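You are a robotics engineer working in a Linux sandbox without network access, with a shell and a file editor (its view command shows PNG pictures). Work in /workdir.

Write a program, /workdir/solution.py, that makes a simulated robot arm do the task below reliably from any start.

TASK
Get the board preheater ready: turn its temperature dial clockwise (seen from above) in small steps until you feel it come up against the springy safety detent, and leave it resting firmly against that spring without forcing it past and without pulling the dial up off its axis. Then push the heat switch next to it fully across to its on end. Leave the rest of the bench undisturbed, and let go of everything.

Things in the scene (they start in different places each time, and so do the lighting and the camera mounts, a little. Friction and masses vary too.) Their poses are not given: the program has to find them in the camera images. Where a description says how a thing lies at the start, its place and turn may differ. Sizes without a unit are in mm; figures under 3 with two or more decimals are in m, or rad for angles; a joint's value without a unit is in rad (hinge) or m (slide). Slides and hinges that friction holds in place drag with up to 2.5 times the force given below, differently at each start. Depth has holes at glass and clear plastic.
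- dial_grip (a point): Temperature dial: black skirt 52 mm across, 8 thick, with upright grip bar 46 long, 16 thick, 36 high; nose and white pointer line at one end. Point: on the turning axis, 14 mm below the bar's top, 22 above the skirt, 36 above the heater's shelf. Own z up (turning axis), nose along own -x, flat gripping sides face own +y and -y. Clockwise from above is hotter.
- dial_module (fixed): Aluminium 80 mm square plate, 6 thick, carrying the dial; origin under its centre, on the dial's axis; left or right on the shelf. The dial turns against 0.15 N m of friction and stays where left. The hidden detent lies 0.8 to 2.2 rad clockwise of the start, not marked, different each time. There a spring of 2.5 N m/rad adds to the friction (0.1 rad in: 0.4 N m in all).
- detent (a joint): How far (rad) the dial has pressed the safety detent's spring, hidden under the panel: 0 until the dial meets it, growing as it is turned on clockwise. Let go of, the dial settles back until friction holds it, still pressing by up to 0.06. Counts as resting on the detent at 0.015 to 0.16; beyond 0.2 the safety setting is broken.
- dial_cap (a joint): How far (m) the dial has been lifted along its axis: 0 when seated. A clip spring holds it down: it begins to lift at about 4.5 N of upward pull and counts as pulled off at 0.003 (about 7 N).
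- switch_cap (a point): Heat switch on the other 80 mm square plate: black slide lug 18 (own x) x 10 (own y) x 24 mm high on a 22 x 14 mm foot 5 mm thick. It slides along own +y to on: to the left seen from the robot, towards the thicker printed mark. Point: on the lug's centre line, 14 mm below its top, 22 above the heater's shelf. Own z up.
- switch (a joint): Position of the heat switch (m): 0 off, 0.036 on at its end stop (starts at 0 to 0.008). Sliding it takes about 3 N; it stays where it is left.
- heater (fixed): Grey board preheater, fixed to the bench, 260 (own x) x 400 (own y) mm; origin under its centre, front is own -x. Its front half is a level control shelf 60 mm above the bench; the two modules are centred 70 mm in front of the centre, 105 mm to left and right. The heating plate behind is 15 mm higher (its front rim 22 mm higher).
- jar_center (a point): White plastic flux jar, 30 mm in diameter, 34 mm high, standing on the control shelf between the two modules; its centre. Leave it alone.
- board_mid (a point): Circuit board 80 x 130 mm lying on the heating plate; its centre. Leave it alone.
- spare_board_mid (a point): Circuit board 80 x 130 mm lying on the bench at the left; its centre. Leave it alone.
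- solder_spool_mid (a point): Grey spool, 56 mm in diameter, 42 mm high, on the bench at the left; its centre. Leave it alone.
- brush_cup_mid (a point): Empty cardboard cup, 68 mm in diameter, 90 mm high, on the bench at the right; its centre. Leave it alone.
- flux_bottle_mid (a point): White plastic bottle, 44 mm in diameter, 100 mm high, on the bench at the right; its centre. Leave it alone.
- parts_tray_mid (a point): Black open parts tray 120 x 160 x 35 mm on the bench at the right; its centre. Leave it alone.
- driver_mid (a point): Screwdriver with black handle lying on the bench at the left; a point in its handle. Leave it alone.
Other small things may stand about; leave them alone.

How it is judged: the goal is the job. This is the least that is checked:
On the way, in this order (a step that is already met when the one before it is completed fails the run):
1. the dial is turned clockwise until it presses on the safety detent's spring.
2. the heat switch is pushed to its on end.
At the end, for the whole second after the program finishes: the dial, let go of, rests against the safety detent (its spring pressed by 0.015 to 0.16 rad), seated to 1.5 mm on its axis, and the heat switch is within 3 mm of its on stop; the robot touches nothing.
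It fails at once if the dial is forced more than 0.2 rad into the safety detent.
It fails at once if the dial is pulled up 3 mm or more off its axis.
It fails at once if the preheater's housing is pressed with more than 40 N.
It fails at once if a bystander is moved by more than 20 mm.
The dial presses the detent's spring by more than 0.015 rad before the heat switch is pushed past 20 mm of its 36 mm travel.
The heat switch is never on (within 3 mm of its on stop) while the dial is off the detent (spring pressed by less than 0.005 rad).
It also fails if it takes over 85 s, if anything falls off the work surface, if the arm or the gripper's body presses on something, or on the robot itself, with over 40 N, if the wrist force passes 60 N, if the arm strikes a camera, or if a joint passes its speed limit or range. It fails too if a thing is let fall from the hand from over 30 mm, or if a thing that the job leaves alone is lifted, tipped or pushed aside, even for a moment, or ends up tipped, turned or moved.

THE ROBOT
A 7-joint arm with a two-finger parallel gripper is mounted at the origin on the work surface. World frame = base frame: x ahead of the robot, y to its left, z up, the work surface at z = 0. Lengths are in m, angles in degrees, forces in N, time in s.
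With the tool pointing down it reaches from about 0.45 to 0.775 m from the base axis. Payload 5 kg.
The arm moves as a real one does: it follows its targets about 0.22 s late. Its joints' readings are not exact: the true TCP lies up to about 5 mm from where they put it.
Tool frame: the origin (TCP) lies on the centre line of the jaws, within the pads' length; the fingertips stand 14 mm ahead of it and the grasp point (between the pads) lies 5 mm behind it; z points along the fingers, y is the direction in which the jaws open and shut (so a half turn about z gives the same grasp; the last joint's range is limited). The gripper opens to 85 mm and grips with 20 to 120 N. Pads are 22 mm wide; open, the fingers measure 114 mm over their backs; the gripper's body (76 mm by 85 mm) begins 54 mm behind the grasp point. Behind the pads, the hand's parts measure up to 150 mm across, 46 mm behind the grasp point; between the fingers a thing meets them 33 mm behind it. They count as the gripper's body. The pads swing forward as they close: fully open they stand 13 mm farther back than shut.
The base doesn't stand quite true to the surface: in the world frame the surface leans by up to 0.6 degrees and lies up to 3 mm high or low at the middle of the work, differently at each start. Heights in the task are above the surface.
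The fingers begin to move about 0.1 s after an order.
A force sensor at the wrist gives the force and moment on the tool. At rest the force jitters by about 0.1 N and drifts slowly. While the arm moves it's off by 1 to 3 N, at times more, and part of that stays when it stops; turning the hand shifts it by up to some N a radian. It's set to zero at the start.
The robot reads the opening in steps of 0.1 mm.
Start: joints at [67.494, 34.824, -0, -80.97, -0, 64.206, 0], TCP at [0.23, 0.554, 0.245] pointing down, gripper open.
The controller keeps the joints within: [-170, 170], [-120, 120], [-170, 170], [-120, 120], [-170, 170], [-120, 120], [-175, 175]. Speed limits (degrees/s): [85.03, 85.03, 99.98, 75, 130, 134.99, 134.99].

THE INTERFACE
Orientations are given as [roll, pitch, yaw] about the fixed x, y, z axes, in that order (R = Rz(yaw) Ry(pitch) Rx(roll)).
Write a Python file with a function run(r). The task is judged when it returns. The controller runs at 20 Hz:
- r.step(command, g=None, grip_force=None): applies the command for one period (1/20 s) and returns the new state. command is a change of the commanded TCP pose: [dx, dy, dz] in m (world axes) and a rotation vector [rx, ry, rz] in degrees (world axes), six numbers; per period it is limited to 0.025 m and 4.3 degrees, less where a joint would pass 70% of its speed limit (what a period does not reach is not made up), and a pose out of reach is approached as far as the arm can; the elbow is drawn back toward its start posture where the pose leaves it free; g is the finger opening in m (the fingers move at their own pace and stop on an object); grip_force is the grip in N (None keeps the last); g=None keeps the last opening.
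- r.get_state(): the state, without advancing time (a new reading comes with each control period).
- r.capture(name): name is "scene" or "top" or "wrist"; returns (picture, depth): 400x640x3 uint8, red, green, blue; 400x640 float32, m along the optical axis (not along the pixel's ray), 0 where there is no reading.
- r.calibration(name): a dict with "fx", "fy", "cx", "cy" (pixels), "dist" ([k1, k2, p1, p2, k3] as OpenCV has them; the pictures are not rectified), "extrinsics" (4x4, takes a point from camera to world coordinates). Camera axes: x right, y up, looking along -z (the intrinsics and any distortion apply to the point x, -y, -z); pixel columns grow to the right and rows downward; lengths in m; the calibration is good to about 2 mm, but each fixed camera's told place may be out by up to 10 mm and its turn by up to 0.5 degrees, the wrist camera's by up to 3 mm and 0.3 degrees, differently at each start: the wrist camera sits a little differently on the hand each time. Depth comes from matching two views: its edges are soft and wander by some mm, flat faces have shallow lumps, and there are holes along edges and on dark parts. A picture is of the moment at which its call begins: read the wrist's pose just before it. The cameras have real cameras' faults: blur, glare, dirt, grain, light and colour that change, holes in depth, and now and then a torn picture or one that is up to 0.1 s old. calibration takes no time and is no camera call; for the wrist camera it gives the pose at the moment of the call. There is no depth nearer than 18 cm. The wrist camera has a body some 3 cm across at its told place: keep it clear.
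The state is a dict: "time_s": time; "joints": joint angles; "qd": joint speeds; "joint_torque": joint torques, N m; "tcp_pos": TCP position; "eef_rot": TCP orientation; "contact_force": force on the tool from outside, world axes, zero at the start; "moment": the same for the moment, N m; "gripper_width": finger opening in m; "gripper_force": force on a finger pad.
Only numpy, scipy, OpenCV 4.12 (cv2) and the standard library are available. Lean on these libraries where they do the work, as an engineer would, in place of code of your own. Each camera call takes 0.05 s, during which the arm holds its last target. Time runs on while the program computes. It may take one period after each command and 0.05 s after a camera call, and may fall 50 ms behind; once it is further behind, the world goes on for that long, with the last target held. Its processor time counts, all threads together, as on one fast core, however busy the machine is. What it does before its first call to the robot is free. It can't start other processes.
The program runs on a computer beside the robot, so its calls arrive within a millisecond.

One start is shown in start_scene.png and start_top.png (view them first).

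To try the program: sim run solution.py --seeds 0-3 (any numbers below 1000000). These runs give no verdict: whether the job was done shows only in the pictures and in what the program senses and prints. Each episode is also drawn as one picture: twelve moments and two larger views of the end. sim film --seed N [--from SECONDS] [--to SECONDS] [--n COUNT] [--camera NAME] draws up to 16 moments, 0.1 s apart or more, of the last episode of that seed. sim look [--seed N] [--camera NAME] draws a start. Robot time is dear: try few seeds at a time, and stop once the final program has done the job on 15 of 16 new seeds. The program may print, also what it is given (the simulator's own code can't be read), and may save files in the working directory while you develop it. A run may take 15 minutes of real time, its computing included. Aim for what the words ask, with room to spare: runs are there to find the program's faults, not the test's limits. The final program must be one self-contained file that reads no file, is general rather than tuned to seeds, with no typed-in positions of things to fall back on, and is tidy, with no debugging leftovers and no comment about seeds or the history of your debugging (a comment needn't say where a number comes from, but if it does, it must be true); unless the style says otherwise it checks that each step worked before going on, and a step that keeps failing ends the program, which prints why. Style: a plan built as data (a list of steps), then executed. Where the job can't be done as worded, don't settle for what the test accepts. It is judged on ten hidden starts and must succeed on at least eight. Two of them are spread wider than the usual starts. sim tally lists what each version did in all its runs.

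View /workdir/start_scene.png

View /workdir/start_top.png

```bash
cd /workdir; ls -la; sim --help; sim run --help; sim look --help; python3 -c "import sys; print(sys.version)"; nproc
```

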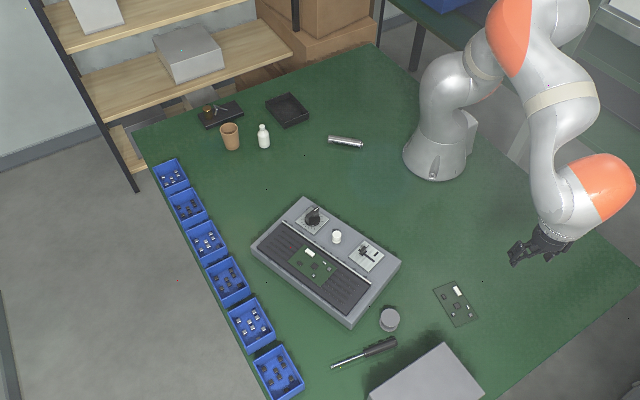

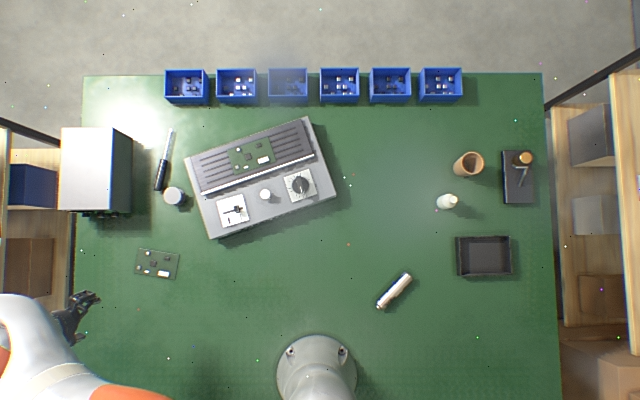

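```text
total 712
drwxr-xr-x  3 agent agent   4096 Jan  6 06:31 .
drwxr-xr-x 23 root  root    4096 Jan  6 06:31 ..
drwxr-xr-x  2 agent agent   4096 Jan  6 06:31 pics
-rw-r--r--  1 agent agent 370587 Jan  1  1970 start_scene.png
-rw-r--r--  1 agent agent 340907 Jan  1  1970 start_top.png
usage: sim [-h] {run,look,film,tally} ...

positional arguments:
  {run,look,film,tally}

options:
  -h, --help            show this help message and exit
usage: sim run [-h] [--seeds SEEDS] [--film] program

positional arguments:
  program

options:
  -h, --help     show this help message and exit
  --seeds SEEDS
  --film
usage: sim look [-h] [--seed SEED] [--camera CAMERA]

options:
  -h, --help       show this help message and exit
  --seed SEED
  --camera CAMERA
3.13.15 (main, Aug  5 2026, 12:25:43) [GCC 15.3.0]
4
```

```bash
cd /workdir; for s in 1 2 3 4 5 6; do sim look --seed $s --camera top; done; sim look --seed 1 --camera wrist; ls pics
```

```text
picture: /workdir/pics/look_1.png
picture: /workdir/pics/look_2.png
picture: /workdir/pics/look_3.png
picture: /workdir/pics/look_4.png
picture: /workdir/pics/look_5.png
picture: /workdir/pics/look_6.png
picture: /workdir/pics/look_7.png
look_1.png
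look_2.png
look_3.png
look_4.png
look_5.png
look_6.png
look_7.png
```

```bash
cd /workdir; python3 -c "
import cv2,numpy as np
I=[cv2.imread(f'pics/look_{i}.png') for i in range(1,8)]
print([i.shape for i in I])
I.append(I[0]*0)
cv2.imwrite('m.png',np.vstack([np.hstack(I[i:i+2]) for i in (0,2,4,6)]))"
```

View /workdir/m.png

```text
[(400, 640, 3), (400, 640, 3), (400, 640, 3), (400, 640, 3), (400, 640, 3), (400, 640, 3), (400, 640, 3)]
```

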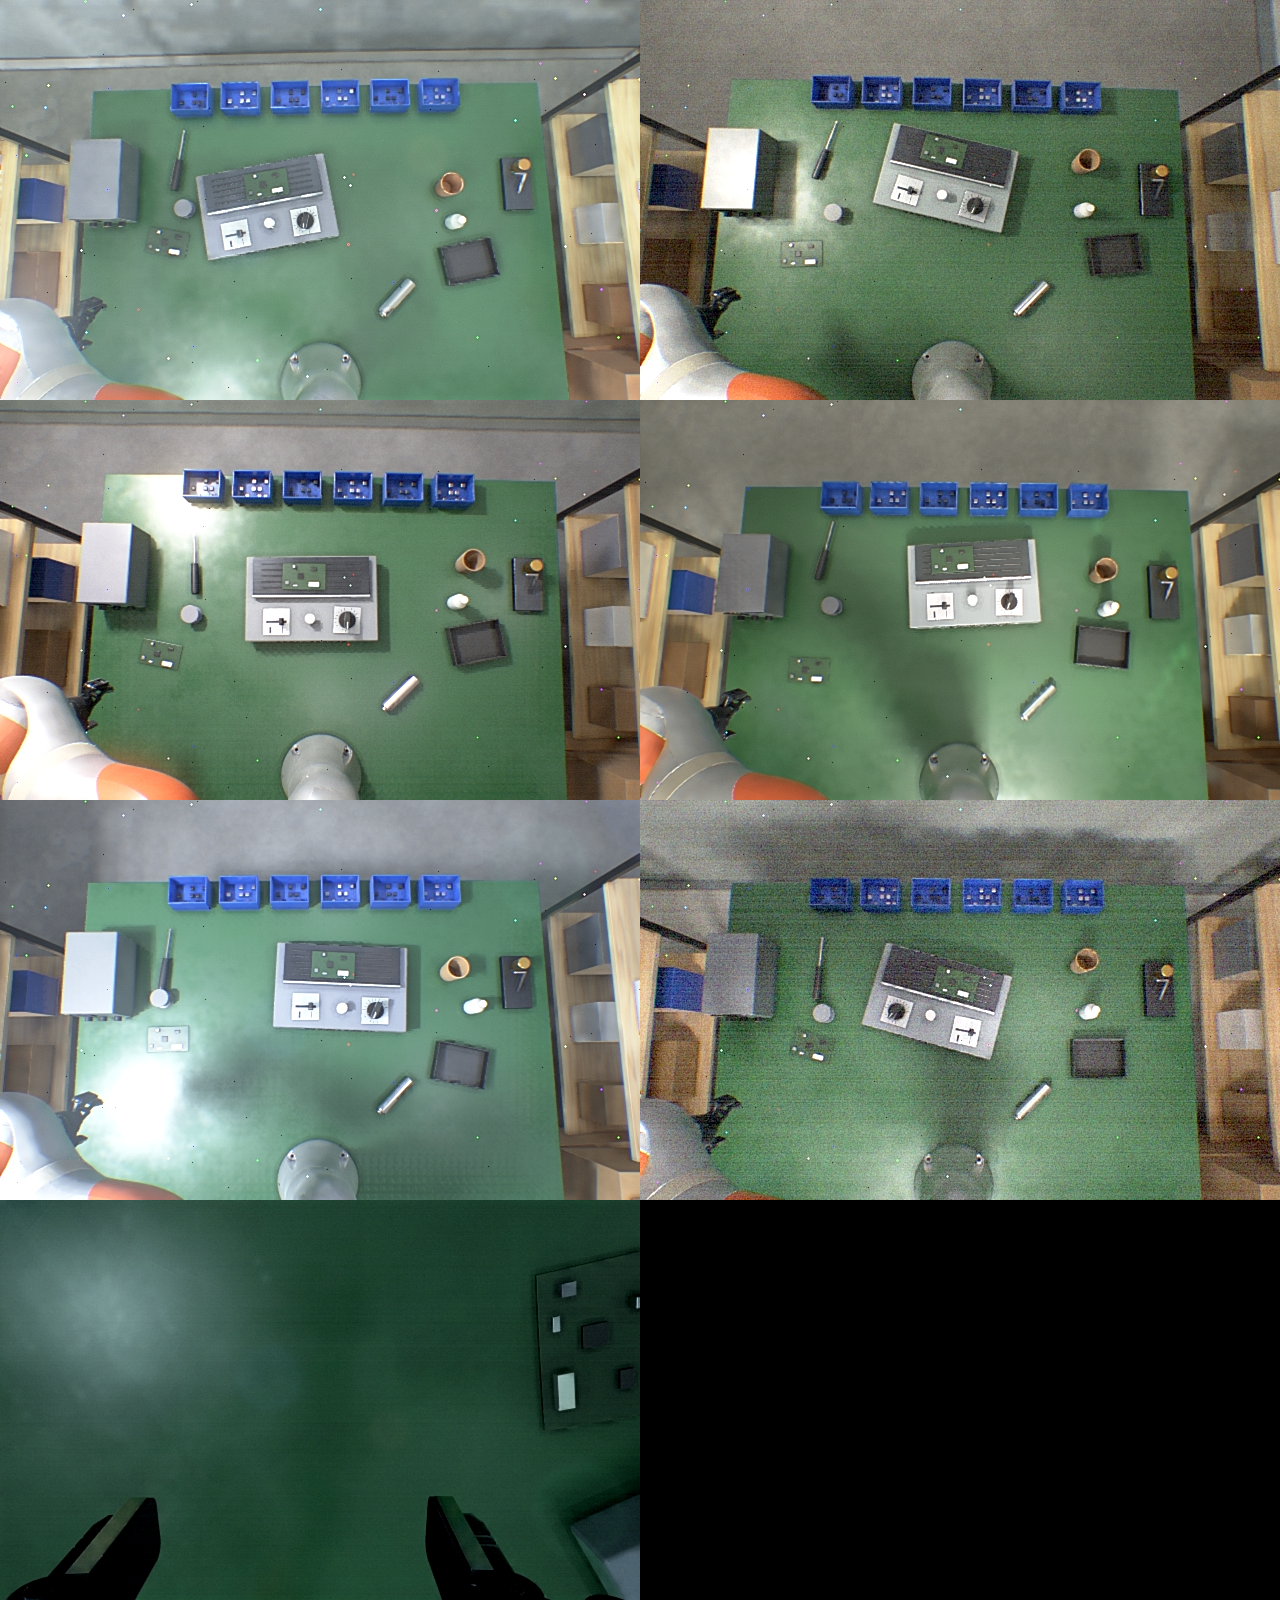

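```bash
cd /workdir; mkdir -p d; cat > probe0.py <<'E'
import pickle,time,os,numpy as np
def run(r):
    o={'state':r.get_state()}
    for n in ('top','scene','wrist'):
        o[n]=(r.calibration(n),[r.capture(n) for _ in range(3)])
    np.set_printoptions(precision=4,suppress=True)
    k=len(os.listdir('/workdir/d'))
    if k<1:
        print(o['state'])
        for n in ('top','scene','wrist'): print(o[n][0])
    pickle.dump(o,open(f'/workdir/d/p0_{time.time_ns()}.pkl','wb'))
E
time sim run probe0.py --seeds 4-7; ls d
```

```text
seed 4: ran (1.75 s)
  peaks (forces smoothed over 0.04 s; joint_speed as a share of its limit): {'wrist_N': 0.02, 'joint_speed': 0.0}
seed 5: ran (1.75 s)
  peaks (forces smoothed over 0.04 s; joint_speed as a share of its limit): {'wrist_N': 0.03, 'joint_speed': 0.0}
  printed:
    {'time_s': 0.0, 'joints': array([ 67.4945,  34.8243,   0.    , -80.9705,   0.0001,  64.2056,
            -0.0002]), 'qd': array([-0.0314, -0.0683,  0.0179,  0.0015,  0.0491, -0.1454, -0.0517]), 'joint_torque': array([ -0.2093, -58.4587,  -0.6336,  23.7176,  -0.656 ,   0.0349,
             0.0189]), 'tcp_pos': array([0.2297, 0.5543, 0.2453]), 'eef_rot': array([-179.9999,    0.0004,   67.4947]), 'contact_force': array([0., 0., 0.]), 'moment': array([-0.0005,  0.0013,  0.002 ]), 'gripper_force': 0.0, 'gripper_width': 0.085426}
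    {'fx': 392.82, 'fy': 392.22, 'cx': 321.86, 'cy': 203.25, 'dist': array([-0.0536,  0.0599,  0.0004,  0.0013, -0.0205]), 'extrinsics': array([[-0.0188,  0.9925, -0.1206,  0.3875],
           [-0.9998, -0.0177,  0.0107, -0.0064],
           [ 0.0085,  0.1208,  0.9926,  1.225 ],
           [ 0.    ,  0.    ,  0.    ,  1.    ]])}
    {'fx': 429.355, 'fy': 429.355, 'cx': 319.985, 'cy': 201.26, 'dist': array([0., 0., 0., 0., 0.]), 'extrinsics': array([[-0.8654, -0.3945,  0.3088,  0.9802],
           [ 0.5006, -0.7057,  0.5014,  0.6821],
           [ 0.02  ,  0.5885,  0.8082,  1.2216],
           [ 0.    ,  0.    ,  0.    ,  1.    ]])}
    {'fx': 454.61, 'fy': 454.61, 'cx': 323.49, 'cy': 204.94, 'dist': array([0.1122, 0.    , 0.    , 0.    , 0.    ]), 'extrinsics': array([[ 0.924 ,  0.3632,  0.1193,  0.2687],
           [-0.3823,  0.8776,  0.2892,  0.6255],
           [ 0.0004, -0.3128,  0.9498,  0.3738],
           [ 0.    ,  0.    ,  0.    ,  1.    ]])}
seed 6: ran (1.75 s)
  peaks (forces smoothed over 0.04 s; joint_speed as a share of its limit): {'wrist_N': 0.03, 'joint_speed': 0.0}
seed 7: ran (1.75 s)
  peaks (forces smoothed over 0.04 s; joint_speed as a share of its limit): {'wrist_N': 0.04, 'joint_speed': 0.0}
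4 run
p0_1799217121840367325.pkl
p0_1799217121889940690.pkl
p0_1799217121981413136.pkl
p0_1799217122508314163.pkl

real	0m9.393s
user	0m0.039s
sys	0m0.004s
```

```bash
cd /workdir; cat > lib.py <<'E'
import numpy as np,cv2,pickle,glob
def rays(cal):
    K=np.array([[cal['fx'],0,cal['cx']],[0,cal['fy'],cal['cy']],[0,0,1]])
    u,v=np.meshgrid(np.arange(640.),np.arange(400.))
    n=cv2.undistortPoints(np.stack([u,v],-1).reshape(-1,1,2),K,np.array(cal['dist'],float)).reshape(400,640,2)
    return np.dstack([n[...,0],-n[...,1],-np.ones((400,640))])
def cloud(cal,d):
    T=np.array(cal['extrinsics'])
    return (rays(cal)*d[...,None])@T[:3,:3].T+T[:3,3]
def col(z,a,b,valid):
    c=cv2.applyColorMap(np.clip((z-a)/(b-a)*255,0,255).astype(np.uint8),cv2.COLORMAP_TURBO);c[~valid]=0;return c
E
python3 -c "
from lib import *
R=[]
for f in sorted(glob.glob('d/p0*')):
    o=pickle.load(open(f,'rb'));cal,fr=o['top'];im,d=fr[0]
    P=cloud(cal,d)
    R.append(cv2.resize(np.hstack([im[80:280,150:470,::-1],col(P[...,2],-.01,.12,d>0)[80:280,150:470]]),None,fx=2,fy=2,interpolation=0))
cv2.imwrite('m.png',np.vstack(R))"
```

View /workdir/m.png

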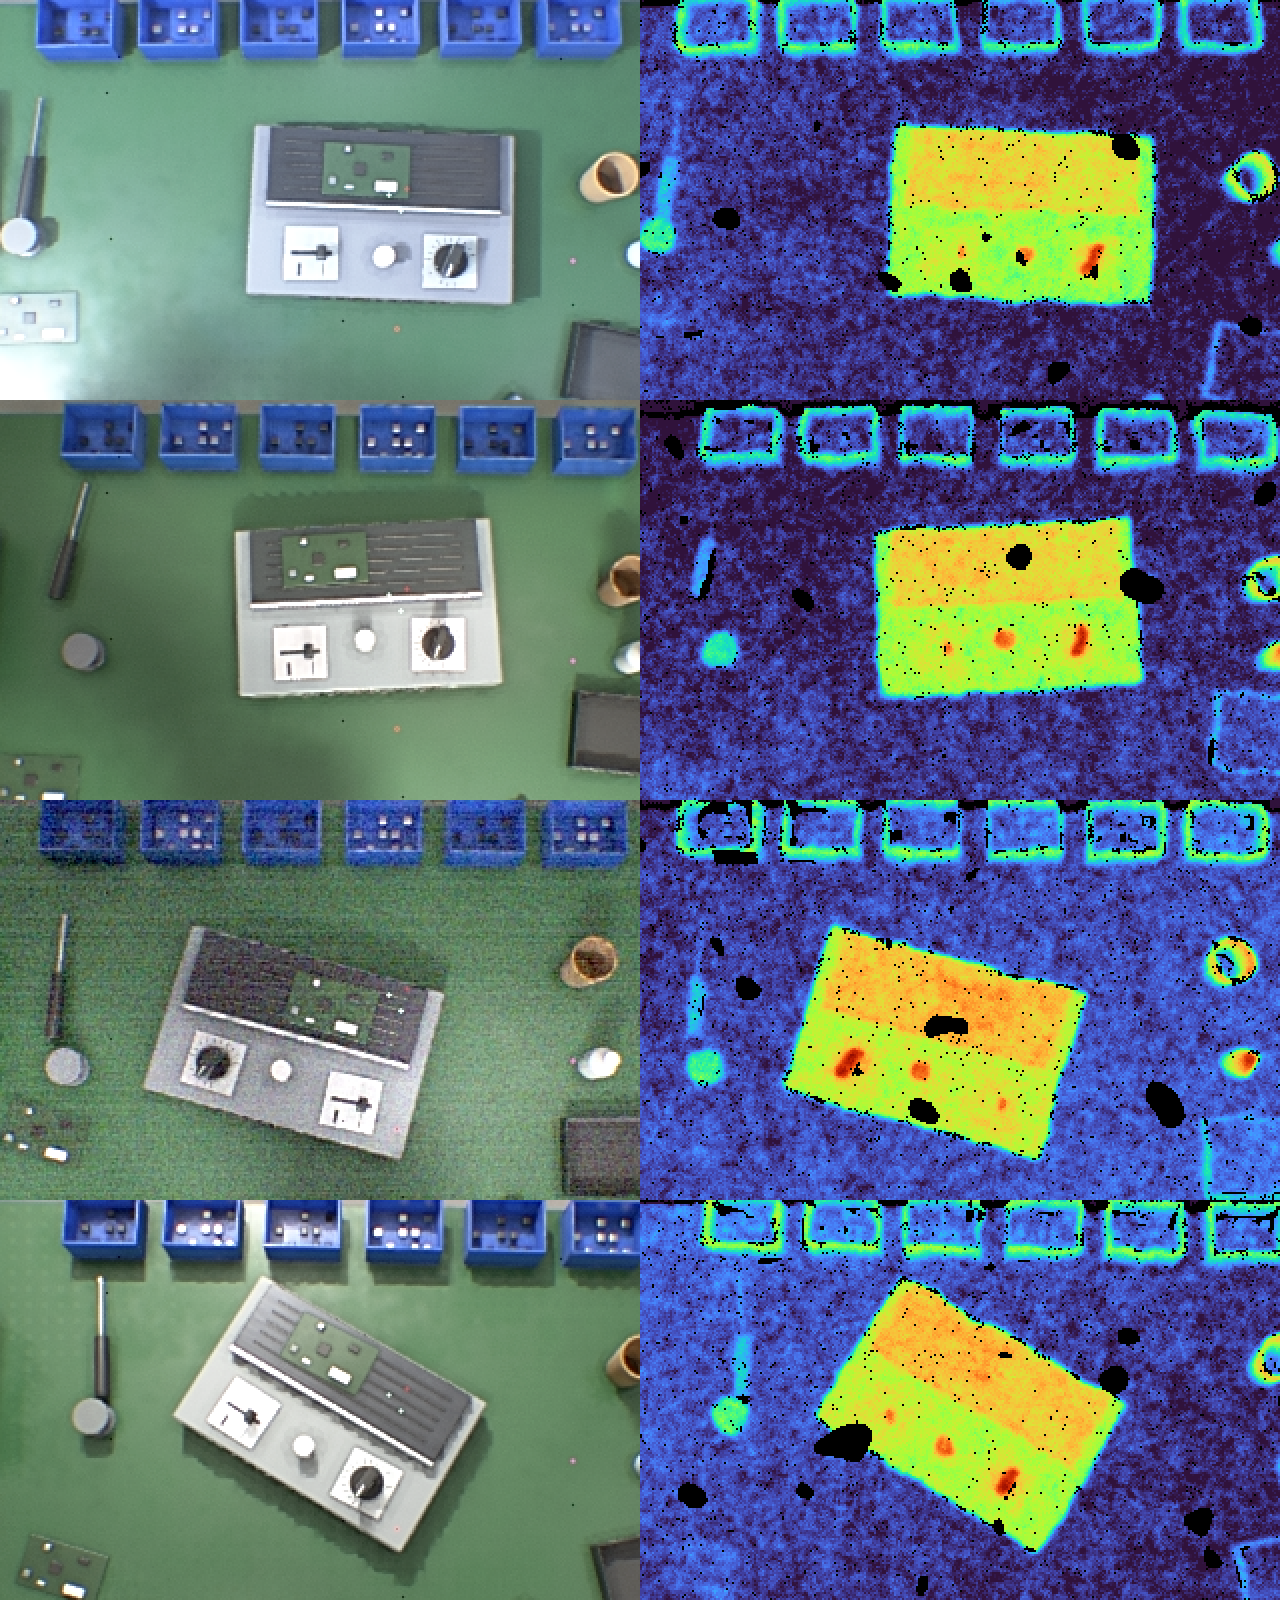

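```bash
cd /workdir; cat > base.py <<'E'
import numpy as np,cv2
from scipy.spatial.transform import Rotation
from lib import *
def unit(a): return np.array([np.cos(a),np.sin(a)])
def wrap(a,p=2*np.pi): return (a+p/2)%p-p/2
def snap(r,name,n):
    cal=r.calibration(name);fr=[r.capture(name) for _ in range(n)]
    return cal,fr
def fuse(fr):
    im=np.median([f[0] for f in fr],0).astype(np.float32)
    D=np.sort([f[1] for f in fr],0);k=(D>0).sum(0);n=len(fr)
    idx=np.minimum(n-k+k//2,n-1)
    return im,np.take_along_axis(D,idx[None],0)[0]
def find_heater(cal,fr):
    im,d=fuse(fr);P=cloud(cal,d)
    ok=(d>0)&(P[...,0]>.2)&(P[...,0]<1.0)&(abs(P[...,1])<.6)
    Q=P[ok][::7];sel=abs(Q[:,2])<.025
    for t in (.012,.008,.008):
        A=np.c_[Q[:,:2],np.ones(len(Q))];c=np.linalg.lstsq(A[sel],Q[sel,2],rcond=None)[0];sel=abs(Q[:,2]-A@c)<t
    H=P[...,2]-P[...,:2]@c[:2]-c[2]
    m=(ok&(H>.042)&(H<.125)).astype(np.uint8)
    m=cv2.morphologyEx(m,cv2.MORPH_CLOSE,np.ones((3,3)));m=cv2.morphologyEx(m,cv2.MORPH_OPEN,cv2.getStructuringElement(2,(13,13)))
    n,L,st,_=cv2.connectedComponentsWithStats(m)
    k=1+st[1:,4].argmax();s=(L==k)&ok&(H>.042)
    (x,y),(w,h),a=cv2.minAreaRect(P[s][:,:2].astype(np.float32))
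    a=np.radians(a)+(np.pi/2 if w>h else 0);a=wrap(a,np.pi)
    print('heater',x,y,w,h,np.degrees(a),c, 'box',np.percentile(P[(d>0)&(P[...,0]>.45)&(P[...,0]<.8)&(P[...,1]>.4)&(P[...,1]<.7)][:,2],98))
    return np.array([x,y]),a
class Arm:
    def __init__(s,r):
        s.r=r;s.s=r.get_state();s.p=np.array(s.s['tcp_pos']);s.yaw=np.radians(s.s['eef_rot'][2]);s.log=[]
    def step(s,dp=(0,0,0),dy=0,g=None,f=None):
        s.s=s.r.step([*dp,0,0,np.degrees(dy)],g,f);s.p=s.p+dp;s.yaw+=dy
        s.log.append(dict(s.s,cp=s.p.copy(),cy=s.yaw))
    def wait(s,n,g=None,f=None):
        for _ in range(n): s.step(g=g,f=f)
    def move(s,p,yaw,v=.2,w=1.1):
        p0=s.p.copy();y0=s.yaw;p=np.array(p)
        n=int(max(np.linalg.norm(p-p0)/v,abs(yaw-y0)/w)*1.3*20)+5
        t=(np.arange(n)+.5)/n;vv=np.minimum(1,np.minimum(t,1-t)/.22);u=np.cumsum(vv)/vv.sum()
        for k in u: s.step(p0+(p-p0)*k-s.p,y0+(yaw-y0)*k-s.yaw)
        s.wait(10)
        print('t',s.s['time_s'],'err',(s.s['tcp_pos']-p)*1e3,s.s['eef_rot']-[0,0,np.degrees(yaw)],'q',s.s['joints'],'F',s.s['contact_force'],s.s['moment'])
E
cat > probe1.py <<'E'
import sys;sys.path.insert(0,'/workdir')
import time
E
(cat lib.py; grep -v "from lib" base.py; cat <<'E'
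import time
def run(r):
    np.set_printoptions(precision=3,suppress=True,linewidth=200)
    top=snap(r,'top',3);c,a=find_heater(*top);A=Arm(r);o={'top':top,'c':c,'a':a,'v':[]}
    A.move([.47,.3,.26],a+np.pi/2)
    for sgn,ys in ((1,(90,0,-90)),(-1,(-90,0,90))):
        m=c-.07*unit(a)+sgn*.105*unit(a+np.pi/2)
        for y in ys:
            A.move([*m,.19],a+np.radians(y))
            o['v'].append((m,A.s,*snap(r,'wrist',3)))
    o['log']=A.log
    pickle.dump(o,open(f'/workdir/d/p1_{time.time_ns()}.pkl','wb'))
E
) > probe1.py
python3 -c "
from base import *
for f in sorted(glob.glob('d/p0*')):
    find_heater(*pickle.load(open(f,'rb'))['top'])"
```

```text
heater 0.5813498497009277 -0.07782670855522156 0.4027089476585388 0.265898734331131 -3.1684188842773136 [ 0.00041298  0.00868008 -0.00606901] box 0.13291947393453282
heater 0.6063745617866516 -0.03398892283439636 0.26626259088516235 0.4031766355037689 3.389286279678342 [-0.00794555 -0.00154023 -0.00020981] box 0.12622020925759536
heater 0.554591953754425 0.05050519108772278 0.40628212690353394 0.26409441232681274 -14.086845397949228 [-0.00530058 -0.00463512  0.00408652] box 0.13079737180456585
heater 0.5939996242523193 0.02676314115524292 0.40527039766311646 0.2662794291973114 -28.76628494262695 [ 0.01153594  0.00700608 -0.00799822] box 0.1369211462446885
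```

```bash
cd /workdir; sim run probe1.py --seeds 5-7; cat > v1.py <<'E'
from base import *
import sys
f=sorted(glob.glob('d/p1*'))[int(sys.argv[1])]
o=pickle.load(open(f,'rb'));R=[]
for m,s,cal,fr in o['v'][:5:2]+o['v'][4:5]:
    im,d=fr[0];P=cloud(cal,d)
    R.append(np.hstack([im[...,::-1],col(P[...,2],.05,.12,d>0)]))
cv2.imwrite(f'm{sys.argv[1]}.png',np.vstack(R[:3]))
E
for i in 0 1 2; do python3 v1.py $i; done
```

View /workdir/m0.png

View /workdir/m1.png

```text
seed 5: ran (20.46 s, 0.06 s of it while the program computed)
  peaks (forces smoothed over 0.04 s; joint_speed as a share of its limit): {'wrist_N': 0.91, 'joint_speed': 0.38}
  printed:
    heater 0.5815049409866333 -0.07777230441570282 0.4031554162502289 0.26576370000839233 -3.1047515869140585 [ 0.001  0.009 -0.006] box 0.1329966465159969
    t 3.2083 err [-0.068  0.072 -0.005] [180.      0.001  -0.007] q [ 33.107  28.725  -0.762 -88.49    0.411  62.787 -54.637] F [ 0.031 -0.303 -0.101] [-0.013 -0.014  0.005]
    t 5.7583 err [-0.02   0.114  0.028] [-180.       0.001   -0.002] q [  5.723  29.447  -3.014 -99.342   1.898  51.261 -84.984] F [ 0.227 -0.662 -0.226] [-0.034 -0.024  0.025]
    t 8.5083 err [-0.007 -0.004 -0.012] [180.      0.002   0.04 ] q [ 14.309  30.106 -14.369 -99.341   9.127  51.695  -0.81 ] F [ 0.758 -0.178 -0.046] [-0.013 -0.053 -0.026]
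    t 11.2583 err [-0.014 -0.005 -0.022] [179.996   0.      0.04 ] q [ 17.901  30.655 -19.175 -99.341  12.26   52.065  86.701] F [ 0.749 -0.931 -0.003] [-0.071 -0.056 -0.052]
    t 13.5083 err [ 0.004  0.147 -0.01 ] [179.999   0.001  -0.001] q [-11.477  31.804 -10.786 -96.012   7.107  52.854  68.127] F [ 0.656 -1.214 -0.167] [-0.081 -0.039 -0.057]
    t 16.2583 err [-0.004 -0.002 -0.006] [-180.       0.001   -0.041] q [-25.973  31.675   8.791 -96.004  -5.785  52.765 -11.821] F [ 0.691 -0.41  -0.126] [-0.038 -0.039 -0.016]
    t 19.0083 err [-0.009  0.003 -0.016] [-179.997   -0.      -0.04 ] q [-31.804  32.378  16.752 -96.004 -11.106  53.254 -97.698] F [-0.102 -0.331  0.131] [-0.029 -0.003  0.009]
seed 6: ran (19.65 s, 0.05 s of it while the program computed)
  peaks (forces smoothed over 0.04 s; joint_speed as a share of its limit): {'wrist_N': 1.02, 'joint_speed': 0.38}
  printed:
    heater 0.5537870526313782 0.05046834051609039 0.4037657082080841 0.2628083825111389 -14.121490478515597 [-0.005 -0.004  0.004] box 0.13082112238415222
    t 3.2 err [-0.071  0.077 -0.007] [-180.       0.001   -0.007] q [ 34.083  28.737  -2.123 -88.49    1.147  62.794 -44.175] F [0.057 0.156 0.155] [-0.004 -0.009 -0.001]
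    t 4.95 err [-0.046  0.142  0.076] [-179.999    0.001   -0.003] q [ 20.123  31.671  -2.418 -95.588   1.593  52.776 -58.774] F [-0.491  0.123 -0.07 ] [ 0.003  0.009 -0.01 ]
    t 7.7 err [-0.009 -0.003 -0.012] [179.999   0.002   0.041] q [ 28.708  32.341 -14.125 -95.592   9.38   53.229  25.138] F [ 0.353 -0.76   0.376] [-0.03  -0.013  0.031]
    t 10.45 err [-0.013 -0.009 -0.022] [179.997  -0.002   0.04 ] q [ 32.211  32.904 -18.963 -95.592  12.665  53.625 112.609] F [-0.787 -1.186  0.337] [-0.035  0.024  0.049]
    t 12.7 err [ 0.04   0.136 -0.   ] [180.      0.     -0.002] q [   6.899   23.906  -13.65  -109.113    7.415   47.823   93.511] F [-0.531 -1.497  0.219] [-0.045  0.014  0.047]
    t 15.45 err [ 0.002 -0.001 -0.002] [-180.      -0.      -0.041] q [  -9.18    23.469    6.012 -109.118   -3.24    47.573   12.688] F [ 0.356 -0.812  0.158] [-0.034 -0.011  0.028]
    t 18.2 err [-0.004 -0.001 -0.007] [-179.999    0.001   -0.04 ] q [ -18.835   24.3     17.899 -109.118   -9.792   48.051  -71.69 ] F [-0.39   0.207 -0.021] [ 0.001  0.005 -0.006]
seed 7: ran (19.9 s, 0.05 s of it while the program computed)
  peaks (forces smoothed over 0.04 s; joint_speed as a share of its limit): {'wrist_N': 0.96, 'joint_speed': 0.39}
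  printed:
    heater 0.5944622755050659 0.02747105062007904 0.40560802817344666 0.26483622193336487 -29.06350326538086 [ 0.011  0.007 -0.008] box 0.13669474854572763
    t 3.2 err [-0.068  0.075 -0.004] [180.      0.      0.001] q [ 35.404  28.771  -3.967 -88.49    2.145  62.814 -29.992] F [ 0.049  0.113 -0.068] [-0.007 -0.007  0.001]
    t 5.2 err [-0.09   0.113  0.053] [-180.       0.001   -0.002] q [ 16.704  39.013  -3.035 -82.864   2.247  58.183 -47.775] F [-0.161 -0.067  0.336] [-0.01   0.005 -0.004]
    t 7.95 err [-0.009 -0.005 -0.014] [179.998   0.002   0.04 ] q [ 23.776  39.694 -13.896 -82.855  10.342  58.706  36.606] F [-0.356 -0.454  0.188] [-0.02  -0.007 -0.001]
    t 10.7 err [-0.014 -0.007 -0.026] [179.997  -0.002   0.04 ] q [ 26.437  40.184 -18.04  -82.855  13.468  59.091 124.474] F [-0.821 -0.152 -0.166] [-0.005  0.013 -0.007]
    t 12.95 err [ 0.074  0.122 -0.001] [179.999   0.     -0.002] q [   5.104   26.043  -10.911 -105.451    6.314   49.089  110.199] F [-0.579  0.087  0.039] [-0.01   0.007 -0.008]
    t 15.7 err [-0.002 -0.003 -0.004] [180.      0.001  -0.041] q [ -10.3     25.889    8.415 -105.462   -4.857   48.995   29.576] F [-0.34  -0.887  0.007] [-0.014  0.004 -0.   ]
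    t 18.45 err [-0.007 -0.001 -0.012] [-179.998    0.002   -0.04 ] q [ -17.359   26.604   17.351 -105.462  -10.126   49.434  -56.022] F [-0.197 -0.283  0.117] [-0.009 -0.004  0.002]
seed 5 drawn, picture: /workdir/pics/film_7_5.png
seed 6 drawn, picture: /workdir/pics/film_7_6.png
seed 7 drawn, picture: /workdir/pics/film_7_7.png
3 run
```

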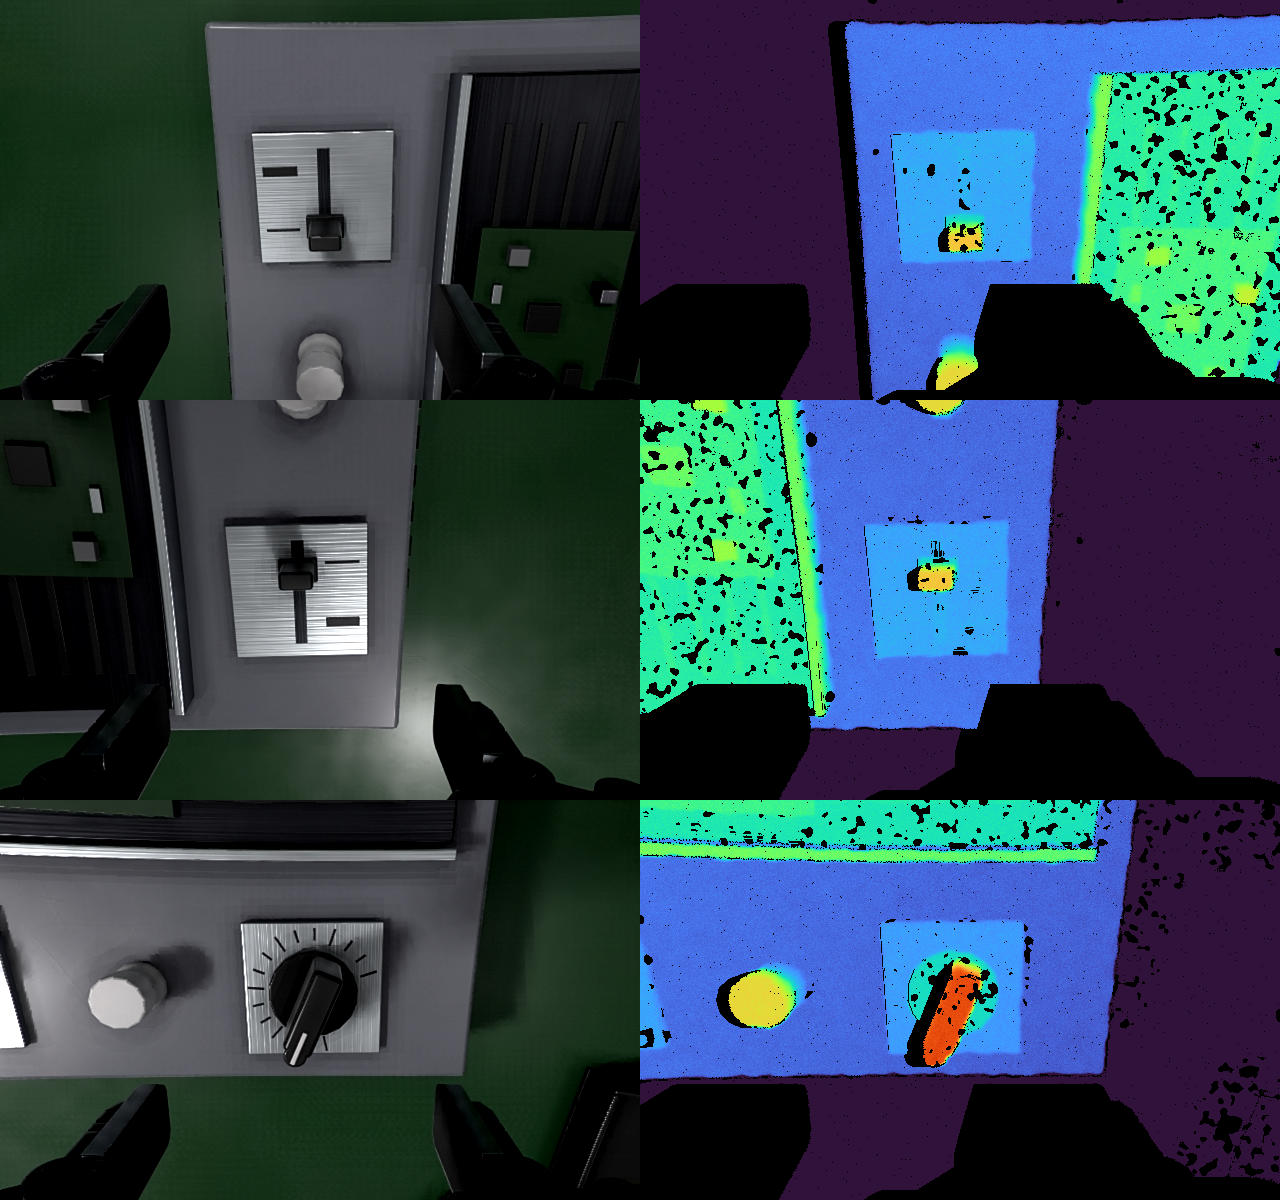

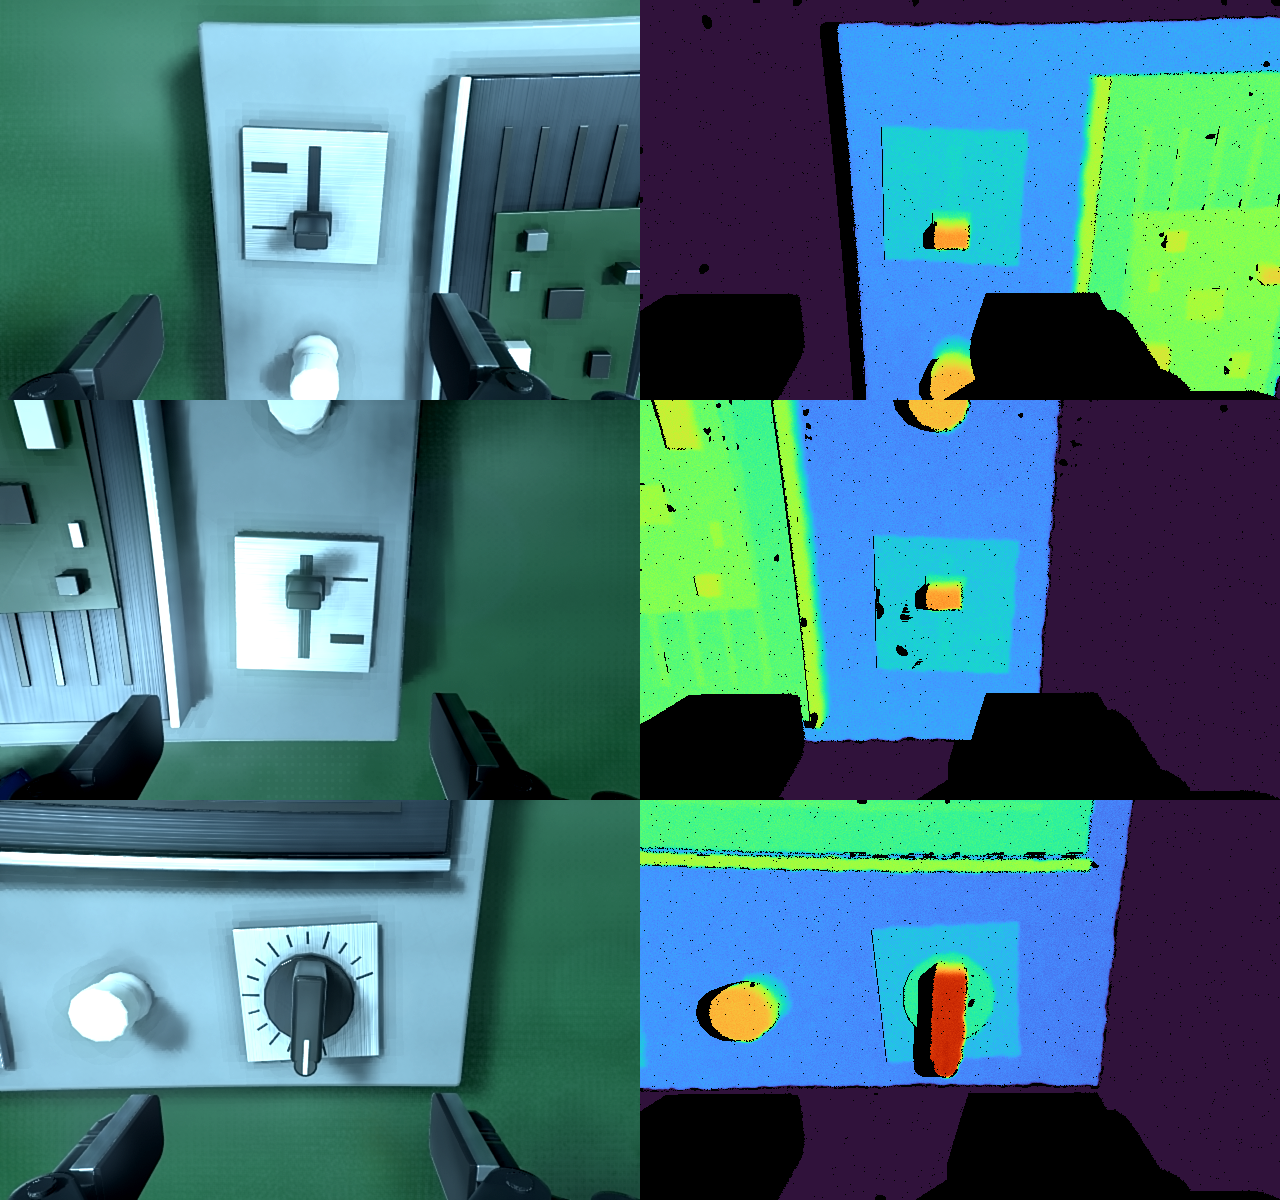

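```bash
cd /workdir; cat > per.py <<'E'
from base import *
from scipy.optimize import least_squares
from scipy.special import expit
def fit_plane(P,guess,tols):
    A=np.c_[P[:,:2],np.ones(len(P))];c=np.array([0,0,guess])
    for t in tols:
        sel=abs(P[:,2]-A@c)<t
        c=np.linalg.lstsq(A[sel],P[sel,2],rcond=None)[0]
    return c
def local(xy,c,a): return (xy-c)@np.array([unit(a),unit(a+np.pi/2)]).T
def module(cal,fr,m,a):
    im,d=fuse(fr);P=cloud(cal,d)[d>0]
    uv=local(P[:,:2],m,a);k=(abs(uv[:,0])<.058)&(abs(uv[:,1])<.085);P=P[k];uv=uv[k]
    ring=P[abs(uv[:,1])>.052][::3]
    pl=fit_plane(ring,np.median(ring[:,2]),(.004,.002,.0015))
    h=P[:,2]-P[:,:2]@pl[:2]-pl[2]
    k=(abs(h-.006)<.002)&(abs(uv[:,1])<.062)
    c0=np.percentile(P[k,:2],[4,96],axis=0).mean(0)
    x=np.r_[c0,a]
    for soft,band in((.002,.012),(.0007,.004)):
        e=abs(local(P[:,:2],x[:2],x[2])).max(1)
        k=(abs(e-.04)<band)&(abs(h-.003)<.005);xy=P[k,:2][::2];hh=h[k][::2]
        f=lambda x:expit((.04-abs(local(xy,x[:2],x[2])).max(1))/soft)-hh/.006
        s=least_squares(f,x,x_scale=[1,1,25],loss='soft_l1',f_scale=.3);x=s.x
    uv=local(P[:,:2],x[:2],x[2]);ins=abs(uv).max(1)<.04
    top=np.percentile(h[ins],99.5)
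    t=uv[ins&(h>top-.004)]
    w,V=np.linalg.eigh(np.cov(t.T))
    lo,hi=np.percentile(t,[2,98],axis=0)
    ang=wrap(np.arctan2(V[1,1],V[0,1]),np.pi)
    l2,h2=np.percentile(local(t,0,ang),[2,98],axis=0)
    print('c',x[:2]*1e3,'yaw %.1f'%np.degrees(x[2]),'z %.1f'%(1e3*(x[:2]@pl[:2]+pl[2])),'rms %.2f'%s.fun.std(),'top %.1f'%(top*1e3),len(t),'mid',(lo+hi)*500,'ang %.1f'%np.degrees(ang+x[2]),l2*1e3,h2*1e3,pl[:2]*57.3)
if __name__=='__main__':
  np.set_printoptions(precision=1,suppress=True,linewidth=200)
  import time
  for f in sorted(glob.glob('d/p1*')):
    o=pickle.load(open(f,'rb'));print(np.degrees(o['a']))
    for m,s,cal,fr in o['v']:
        t=time.time();print(m*1e3,end=' ');module(cal,fr,m,o['a'])
  print(time.time()-t)
E
python3 per.py
```

```text
-3.1047515869140585
[517.3  30.9] c [526.5  30.7] yaw -1.7 z 59.7 rms 0.12 top 36.0 533 mid [ -0.5 -14.1] ang 0.4 [ -9.2 -18.9] [ 7.4 -9.6] [0.4 0.5]
[517.3  30.9] c [526.5  26.6] yaw -1.6 z 59.6 rms 0.11 top 36.1 586 mid [  1. -15.] ang -3.1 [ -6.9 -19.4] [  9.7 -10.5] [0.3 0.5]
[517.3  30.9] c [522.5  26.2] yaw -1.4 z 59.5 rms 0.11 top 36.1 592 mid [ -0.  -15.9] ang 0.7 [ -8.8 -20.3] [  7.4 -11.4] [0.2 0.5]
[ 505.9 -178.8] c [ 506.5 -182. ] yaw -2.6 z 57.9 rms 0.13 top 50.8 2862 mid [-1.9 -1. ] ang -25.4 [-25.2  -8.3] [21.7  6. ] [0.2 0.4]
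[ 505.9 -178.8] c [ 511.1 -181.7] yaw -2.7 z 58.1 rms 0.12 top 50.7 2745 mid [-1.1  0.8] ang -25.1 [-25.5  -6.7] [22.2  7.4] [0.4 0.4]
[ 505.9 -178.8] c [ 510.8 -177.6] yaw -2.8 z 58.2 rms 0.12 top 50.9 2812 mid [-3.1  1.6] ang -25.3 [-27.1  -6.7] [19.7  7.5] [0.4 0.4]
-29.06350326538086
[584.3 153.3] c [587.5 154. ] yaw -31.1 z 64.0 rms 0.12 top 36.3 570 mid [ -0.3 -12.9] ang -30.0 [ -8.8 -17.5] [ 7.8 -8.2] [0.6 0.4]
[584.3 153.3] c [586.9 154.5] yaw -31.0 z 63.9 rms 0.12 top 36.3 577 mid [  0.9 -13.1] ang -29.6 [ -7.7 -17.7] [ 8.9 -8.9] [0.4 0.5]
[584.3 153.3] c [587.6 155. ] yaw -31.1 z 63.8 rms 0.12 top 36.4 619 mid [  0.2 -14.3] ang -27.8 [ -8.9 -18.9] [ 7.6 -9.6] [0.6 0.7]
[482.3 -30.3] c [485.7 -32.1] yaw -26.2 z 61.8 rms 0.13 top 51.1 2927 mid [-2.4 -1.6] ang -32.5 [-26.   -8.7] [21.5  5.7] [0.6 0.6]
[482.3 -30.3] c [485.5 -32.5] yaw -26.2 z 61.9 rms 0.13 top 51.1 2906 mid [-1.9 -0.4] ang -32.8 [-25.9  -7.4] [22.  7.] [0.4 0.5]
[482.3 -30.3] c [486.1 -33.1] yaw -26.0 z 62.0 rms 0.13 top 51.0 2882 mid [-3.3  0.8] ang -31.9 [-27.1  -6.5] [20.4  7.6] [0.6 0.3]
-14.121490478515597
[511.5 169.4] c [524.  170.8] yaw -16.4 z 65.2 rms 0.12 top 51.0 3120 mid [-2.7  1.5] ang -34.3 [-26.8  -6.5] [20.5  8.1] [-0.2  0.2]
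[511.5 169.4] c [521.8 169.7] yaw -16.7 z 65.1 rms 0.12 top 51.0 3071 mid [-1.6  0.4] ang -34.5 [-26.   -6.6] [22.2  7.7] [-0.2  0.3]
[511.5 169.4] c [520.6 171.9] yaw -16.3 z 65.0 rms 0.14 top 51.0 3016 mid [-1.8 -0.7] ang -34.7 [-25.6  -7.9] [22.   6.4] [-0.1  0.2]
[460.3 -34.3] c [463.5 -34.1] yaw -11.8 z 65.0 rms 0.12 top 36.3 616 mid [  0.4 -17. ] ang -12.0 [ -7.7 -21.6] [  8.5 -12.4] [-0.   0.1]
[460.3 -34.3] c [464.6 -36.3] yaw -11.5 z 65.2 rms 0.12 top 36.3 604 mid [  0.9 -16.5] ang -12.1 [ -7.2 -21. ] [  9.3 -11.9] [-0.2  0.2]
[460.3 -34.3] c [466.8 -35.4] yaw -11.8 z 65.3 rms 0.12 top 36.3 544 mid [ -0.1 -15.7] ang -13.1 [ -7.8 -20.2] [  8.5 -11.1] [-0.2  0. ]
0.16432714462280273
```

```bash
cd /workdir; python3 - <<'E'
per=open('per.py').read().split("if __name__")[0].replace("from base import *","")
per=per[:per.index("    print('c'")]+"    return np.r_[x,x[:2]@pl[:2]+pl[2],top,(lo+hi)/2,ang+x[2]]\n"
src=open('lib.py').read()+open('base.py').read().replace('from lib import *','')+per+'''
import time
def run(r):
    np.set_printoptions(precision=3,suppress=True,linewidth=200)
    top=snap(r,'top',3);c,a=find_heater(*top);A=Arm(r);o={'top':top,'c':c,'a':a,'v':[],'mark':{}}
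    A.move([.47,.3,.26],a+np.pi/2)
    M=[]
    for sgn,ys in ((1,(90,-90)),(-1,(-90,90))):
        m=c-.07*unit(a)+sgn*.105*unit(a+np.pi/2);e=[]
        for y in ys:
            A.move([*m,.19],a+np.radians(y),w=1.4)
            v=snap(r,'wrist',3);o['v'].append((m,A.s,*v));e.append(module(*v,m,a))
        M.append(np.mean(e,0))
    S,D=sorted(M,key=lambda m:m[4]);print(S,D)
    b=np.arctan2(D[1],D[0]);yaw=b+np.radians(65)+wrap(D[7]-b-np.radians(65),np.pi)
    A.wait(1,g=.045)
    A.move([*D[:2],D[3]+.09],yaw)
    A.move([*D[:2],D[3]+.037],yaw,v=.06)
    F0=np.mean([l['contact_force'] for l in A.log[-4:]],0)
    o['mark']['grip']=len(A.log)
    def comply(dy,**k):
        F=A.s['contact_force']-F0
        A.step(np.clip(F*6e-6,-2e-4,2e-4),dy,**k)
    comply(0,g=0,f=40)
    for _ in range(40): comply(0)
    o['mark']['turn']=len(A.log);T=[];y0=A.yaw
    while y0-A.yaw<2.4:
        for i in range(7): comply(-.01 if i<3 else 0)
        T.append(np.mean([l['moment'][2] for l in A.log[-2:]]))
        if len(T)>15 and T[-1]-np.median(T[-15:-4])>.2: break
    print(np.array(T),y0-A.yaw)
    o['mark']['stop']=len(A.log)
    A.wait(10);A.wait(20,g=.045)
    A.move([*D[:2],.19],A.yaw)
    o['after']=(A.s,*snap(r,'wrist',3));print('bar after',module(*o['after'][1:],D[:2],D[2]),A.yaw,y0)
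    ax=unit(S[2]+np.pi/2);p=S[:2]+ax*(S[6]-.024)
    A.wait(1,g=0)
    A.move([*p,.16],S[2]+np.pi/2*np.sign(A.yaw-S[2]))
    A.move([*p,S[3]+.034],A.yaw,v=.08)
    F0=A.s['contact_force'];o['mark']['push']=len(A.log);o['S']=S
    while (A.p[:2]-S[:2])@ax<.012 and -(A.s['contact_force']-F0)[:2]@ax<12:
        A.step(np.r_[ax*.0003,0])
    A.wait(8)
    print('end',(A.s['tcp_pos'][:2]-S[:2])@ax,A.s['contact_force'])
    A.move(A.p-np.r_[ax*.006,0],A.yaw);A.move([*A.p[:2],.19],A.yaw);A.wait(20,g=.085)
    print(module(*snap(r,'wrist',3),S[:2],S[2]))
    o['log']=A.log
    pickle.dump(o,open(f'/workdir/d/p2_{time.time_ns()}.pkl','wb'))
'''
open('probe2.py','w').write(src)
E
sim run probe2.py --seeds 5-6; python3 -c "import matplotlib"
```

```text
seed 5: ran (56.16 s, 0.56 s of it while the program computed)
  peaks (forces smoothed over 0.04 s; joint_speed as a share of its limit): {'wrist_N': 25.63, 'joint_speed': 0.51}
  printed:
    heater 0.5815049409866333 -0.07777230441570282 0.4031554162502289 0.26576370000839233 -3.1047515869140585 [ 0.001  0.009 -0.006] box 0.1329966465159969
    t 3.15 err [-0.068  0.072 -0.005] [180.      0.001  -0.007] q [ 33.107  28.725  -0.762 -88.49    0.411  62.787 -54.637] F [-0.066 -0.025 -0.101] [-0.01  -0.013  0.002]
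    t 5.7 err [-0.02   0.114  0.028] [-180.       0.001   -0.002] q [  5.723  29.447  -3.014 -99.342   1.898  51.261 -84.984] F [ 0.383 -0.663 -0.433] [-0.03  -0.027  0.024]
    t 9.5833 err [-0.022 -0.008 -0.034] [179.994   0.      0.035] q [ 21.176  31.317 -23.613 -99.341  15.211  52.518  84.37 ] F [ 0.43  -1.01   0.276] [-0.053 -0.052 -0.05 ]
    t 11.9167 err [ 0.002  0.145 -0.01 ] [179.998   0.001  -0.002] q [ -9.945  31.974 -12.873 -96.012   8.498  52.972  67.048] F [ 0.294 -1.205  0.017] [-0.062 -0.024 -0.043]
    t 15.8 err [-0.013  0.006 -0.023] [-179.996   -0.      -0.036] q [-33.314  32.639  18.835 -96.005 -12.521  53.438 -96.61 ] F [ 0.159 -0.24  -0.172] [-0.023 -0.01   0.008]
    [ 0.525  0.028 -0.026  0.06   0.036 -0.    -0.015  0.008] [ 0.509 -0.18  -0.046  0.058  0.051 -0.003  0.    -0.444]
    t 19.15 err [-0.005  0.002  0.006] [180.      0.002   0.035] q [-12.635  35.739  -9.31  -96.816   7.301  48.038   0.313] F [ 0.659 -0.485  0.139] [-0.027 -0.04  -0.028]
    t 21.0 err [-0.002 -0.     0.049] [180.      0.001  -0.   ] q [-16.212  40.67   -4.443 -97.671   4.341  41.827   2.637] F [ 0.759 -0.731  0.201] [-0.04  -0.049 -0.022]
    [0.121 0.129 0.13  0.13  0.12  0.115 0.117 0.124 0.115 0.108 0.122 0.113 0.12  0.115 0.114 0.122 0.12  0.112 0.115 0.111 0.103 0.117 0.109 0.11  0.107 0.103 0.105 0.103 0.094 0.104 0.101 0.103 0.104
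     0.104 0.103 0.103 0.148 0.214 0.267 0.332] 1.200000000000001
    t 39.9 err [ 0.011 -0.005 -0.206] [-179.998    0.      -0.   ] q [-18.314  31.762  -1.573 -95.465   1.04   52.786  73.933] F [ 0.46  -0.902  0.255] [-0.067 -0.036 -0.039]
    bar after [ 0.507 -0.182 -0.045  0.058  0.051  0.     0.001 -1.6  ] -1.6443473824083676 -0.4443473824083666
    t 42.0333 err [-0.011 -0.16   0.027] [180.      0.001  -0.001] q [ -1.816  32.681   0.836 -99.406  -0.607  47.918  90.79 ] F [ 0.494 -0.908  0.257] [-0.052 -0.039 -0.043]
    t 43.8333 err [-0.001 -0.002  0.07 ] [180.   0.  -0.] q [  -1.466   39.294    0.397 -100.605   -0.39    40.102   90.633] F [ 0.476 -0.857 -0.085] [-0.065 -0.027 -0.044]
    end 0.002690122924764157 [ -2.165 -24.418   9.973]
    t 52.2333 err [-0.01   0.06   0.001] [-180.       0.      -0.001] q [   2.921   39.44     0.017 -100.324   -0.016   40.236   94.44 ] F [ 0.31  -0.985  0.041] [-0.066 -0.021 -0.037]
    t 53.5833 err [ 0.003  0.002 -0.208] [-179.998    0.001    0.   ] q [  2.917  30.191   0.013 -98.095  -0.008  51.712  94.426] F [ 0.461 -1.009  0.261] [-0.064 -0.049 -0.048]
    [ 0.523  0.026 -0.028  0.06   0.036  0.     0.017 -0.044]
seed 6: ran (55.48 s, 0.62 s of it while the program computed)
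  peaks (forces smoothed over 0.04 s; joint_speed as a share of its limit): {'wrist_N': 26.15, 'joint_speed': 0.51}
  printed:
    heater 0.5537870526313782 0.05046834051609039 0.4037657082080841 0.2628083825111389 -14.121490478515597 [-0.005 -0.004  0.004] box 0.13082112238415222
    t 3.15 err [-0.071  0.077 -0.007] [-180.       0.001   -0.007] q [ 34.083  28.737  -2.123 -88.49    1.147  62.794 -44.175] F [-0.075  0.135  0.155] [-0.006 -0.008 -0.004]
    t 4.9 err [-0.046  0.142  0.076] [-179.999    0.001   -0.003] q [ 20.123  31.671  -2.418 -95.588   1.593  52.776 -58.774] F [-0.466  0.183 -0.071] [ 0.003  0.011 -0.012]
    t 8.7917 err [-0.021 -0.011 -0.033] [179.994  -0.002   0.036] q [ 35.308  33.561 -23.296 -95.592  15.661  54.094 110.318] F [-0.549 -0.89   0.28 ] [-0.026  0.018  0.043]
    t 11.15 err [ 0.038  0.142 -0.003] [179.999   0.     -0.001] q [   8.245   24.047  -15.311 -109.113    8.339   47.904   92.719] F [-0.74  -1.447 -0.055] [-0.052  0.019  0.049]
    t 15.05 err [-0.01  -0.    -0.013] [-179.998    0.001   -0.036] q [ -18.882   24.307   17.958 -109.118   -9.825   48.055  -71.665] F [-0.188 -0.057  0.27 ] [-0.006 -0.002 -0.006]
    [ 0.465 -0.035 -0.205  0.065  0.036  0.    -0.017 -0.201] [ 0.522  0.171 -0.286  0.065  0.051 -0.002  0.    -0.605]
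    t 17.5 err [-0.064 -0.138 -0.002] [-179.996   -0.003   -0.048] q [   3.972   37.281   19.739  -94.756  -15.34    50.648 -115.539] F [-0.797  0.119 -0.055] [-0.008  0.017  0.008]
    t 19.35 err [-0.01   0.     0.044] [-179.999   -0.001    0.001] q [  11.317   41.184    9.476  -95.722   -9.005   43.84  -120.365] F [-0.803 -0.105  0.284] [-0.004  0.013  0.014]
    [0.15  0.166 0.152 0.164 0.154 0.149 0.157 0.148 0.139 0.144 0.151 0.161 0.146 0.144 0.155 0.146 0.146 0.149 0.146 0.152 0.137 0.138 0.148 0.144 0.148 0.151 0.151 0.146 0.141 0.142 0.143 0.147 0.152
     0.146 0.143 0.148 0.155 0.21  0.262 0.337 0.399] 1.2299999999999893
    t 38.55 err [ 0.012  0.006 -0.208] [179.998  -0.001   0.   ] q [ 19.262  32.869  -1.513 -93.58    1.02   53.562 -57.503] F [-0.55   0.358  0.271] [-0.005  0.009 -0.006]
    bar after [ 0.524  0.171 -0.286  0.065  0.051 -0.     0.004 -1.767] 1.3070382481758904 2.5370382481758798
    t 41.2333 err [0.036 0.124 0.016] [-180.       0.001   -0.004] q [  -7.202   26.576   -2.507 -109.97     1.629   43.488  -88.895] F [-0.092  0.098 -0.152] [ 0.     0.005 -0.002]
    t 42.9333 err [-0.004 -0.001  0.072] [-179.999    0.001    0.   ] q [  -7.925   33.409   -1.649 -111.191    1.566   35.421  -88.851] F [ 0.099 -0.153  0.114] [-0.01  -0.003  0.001]
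    end 0.0028837956432647667 [ -4.508 -25.17    5.152]
    t 51.5833 err [-0.001  0.061 -0.001] [180.      0.001  -0.   ] q [  -4.128   33.689   -0.404 -110.631    0.383   35.681  -83.048] F [-0.288  0.284 -0.038] [0.006 0.007 0.   ]
    t 52.8833 err [ 0.002  0.011 -0.218] [179.998  -0.      0.001] q [  -4.129   23.889   -0.405 -108.34     0.221   47.769  -82.922] F [-0.336  0.588 -0.06 ] [0.01  0.006 0.001]
    [ 0.467 -0.035 -0.203  0.065  0.036 -0.     0.019 -0.262]
seed 5 drawn, picture: /workdir/pics/film_9_5.png
seed 6 drawn, picture: /workdir/pics/film_9_6.png
2 run
Traceback (most recent call last):
  File "<string>", line 1, in <module>
    import matplotlib
ModuleNotFoundError: No module named 'matplotlib'
```

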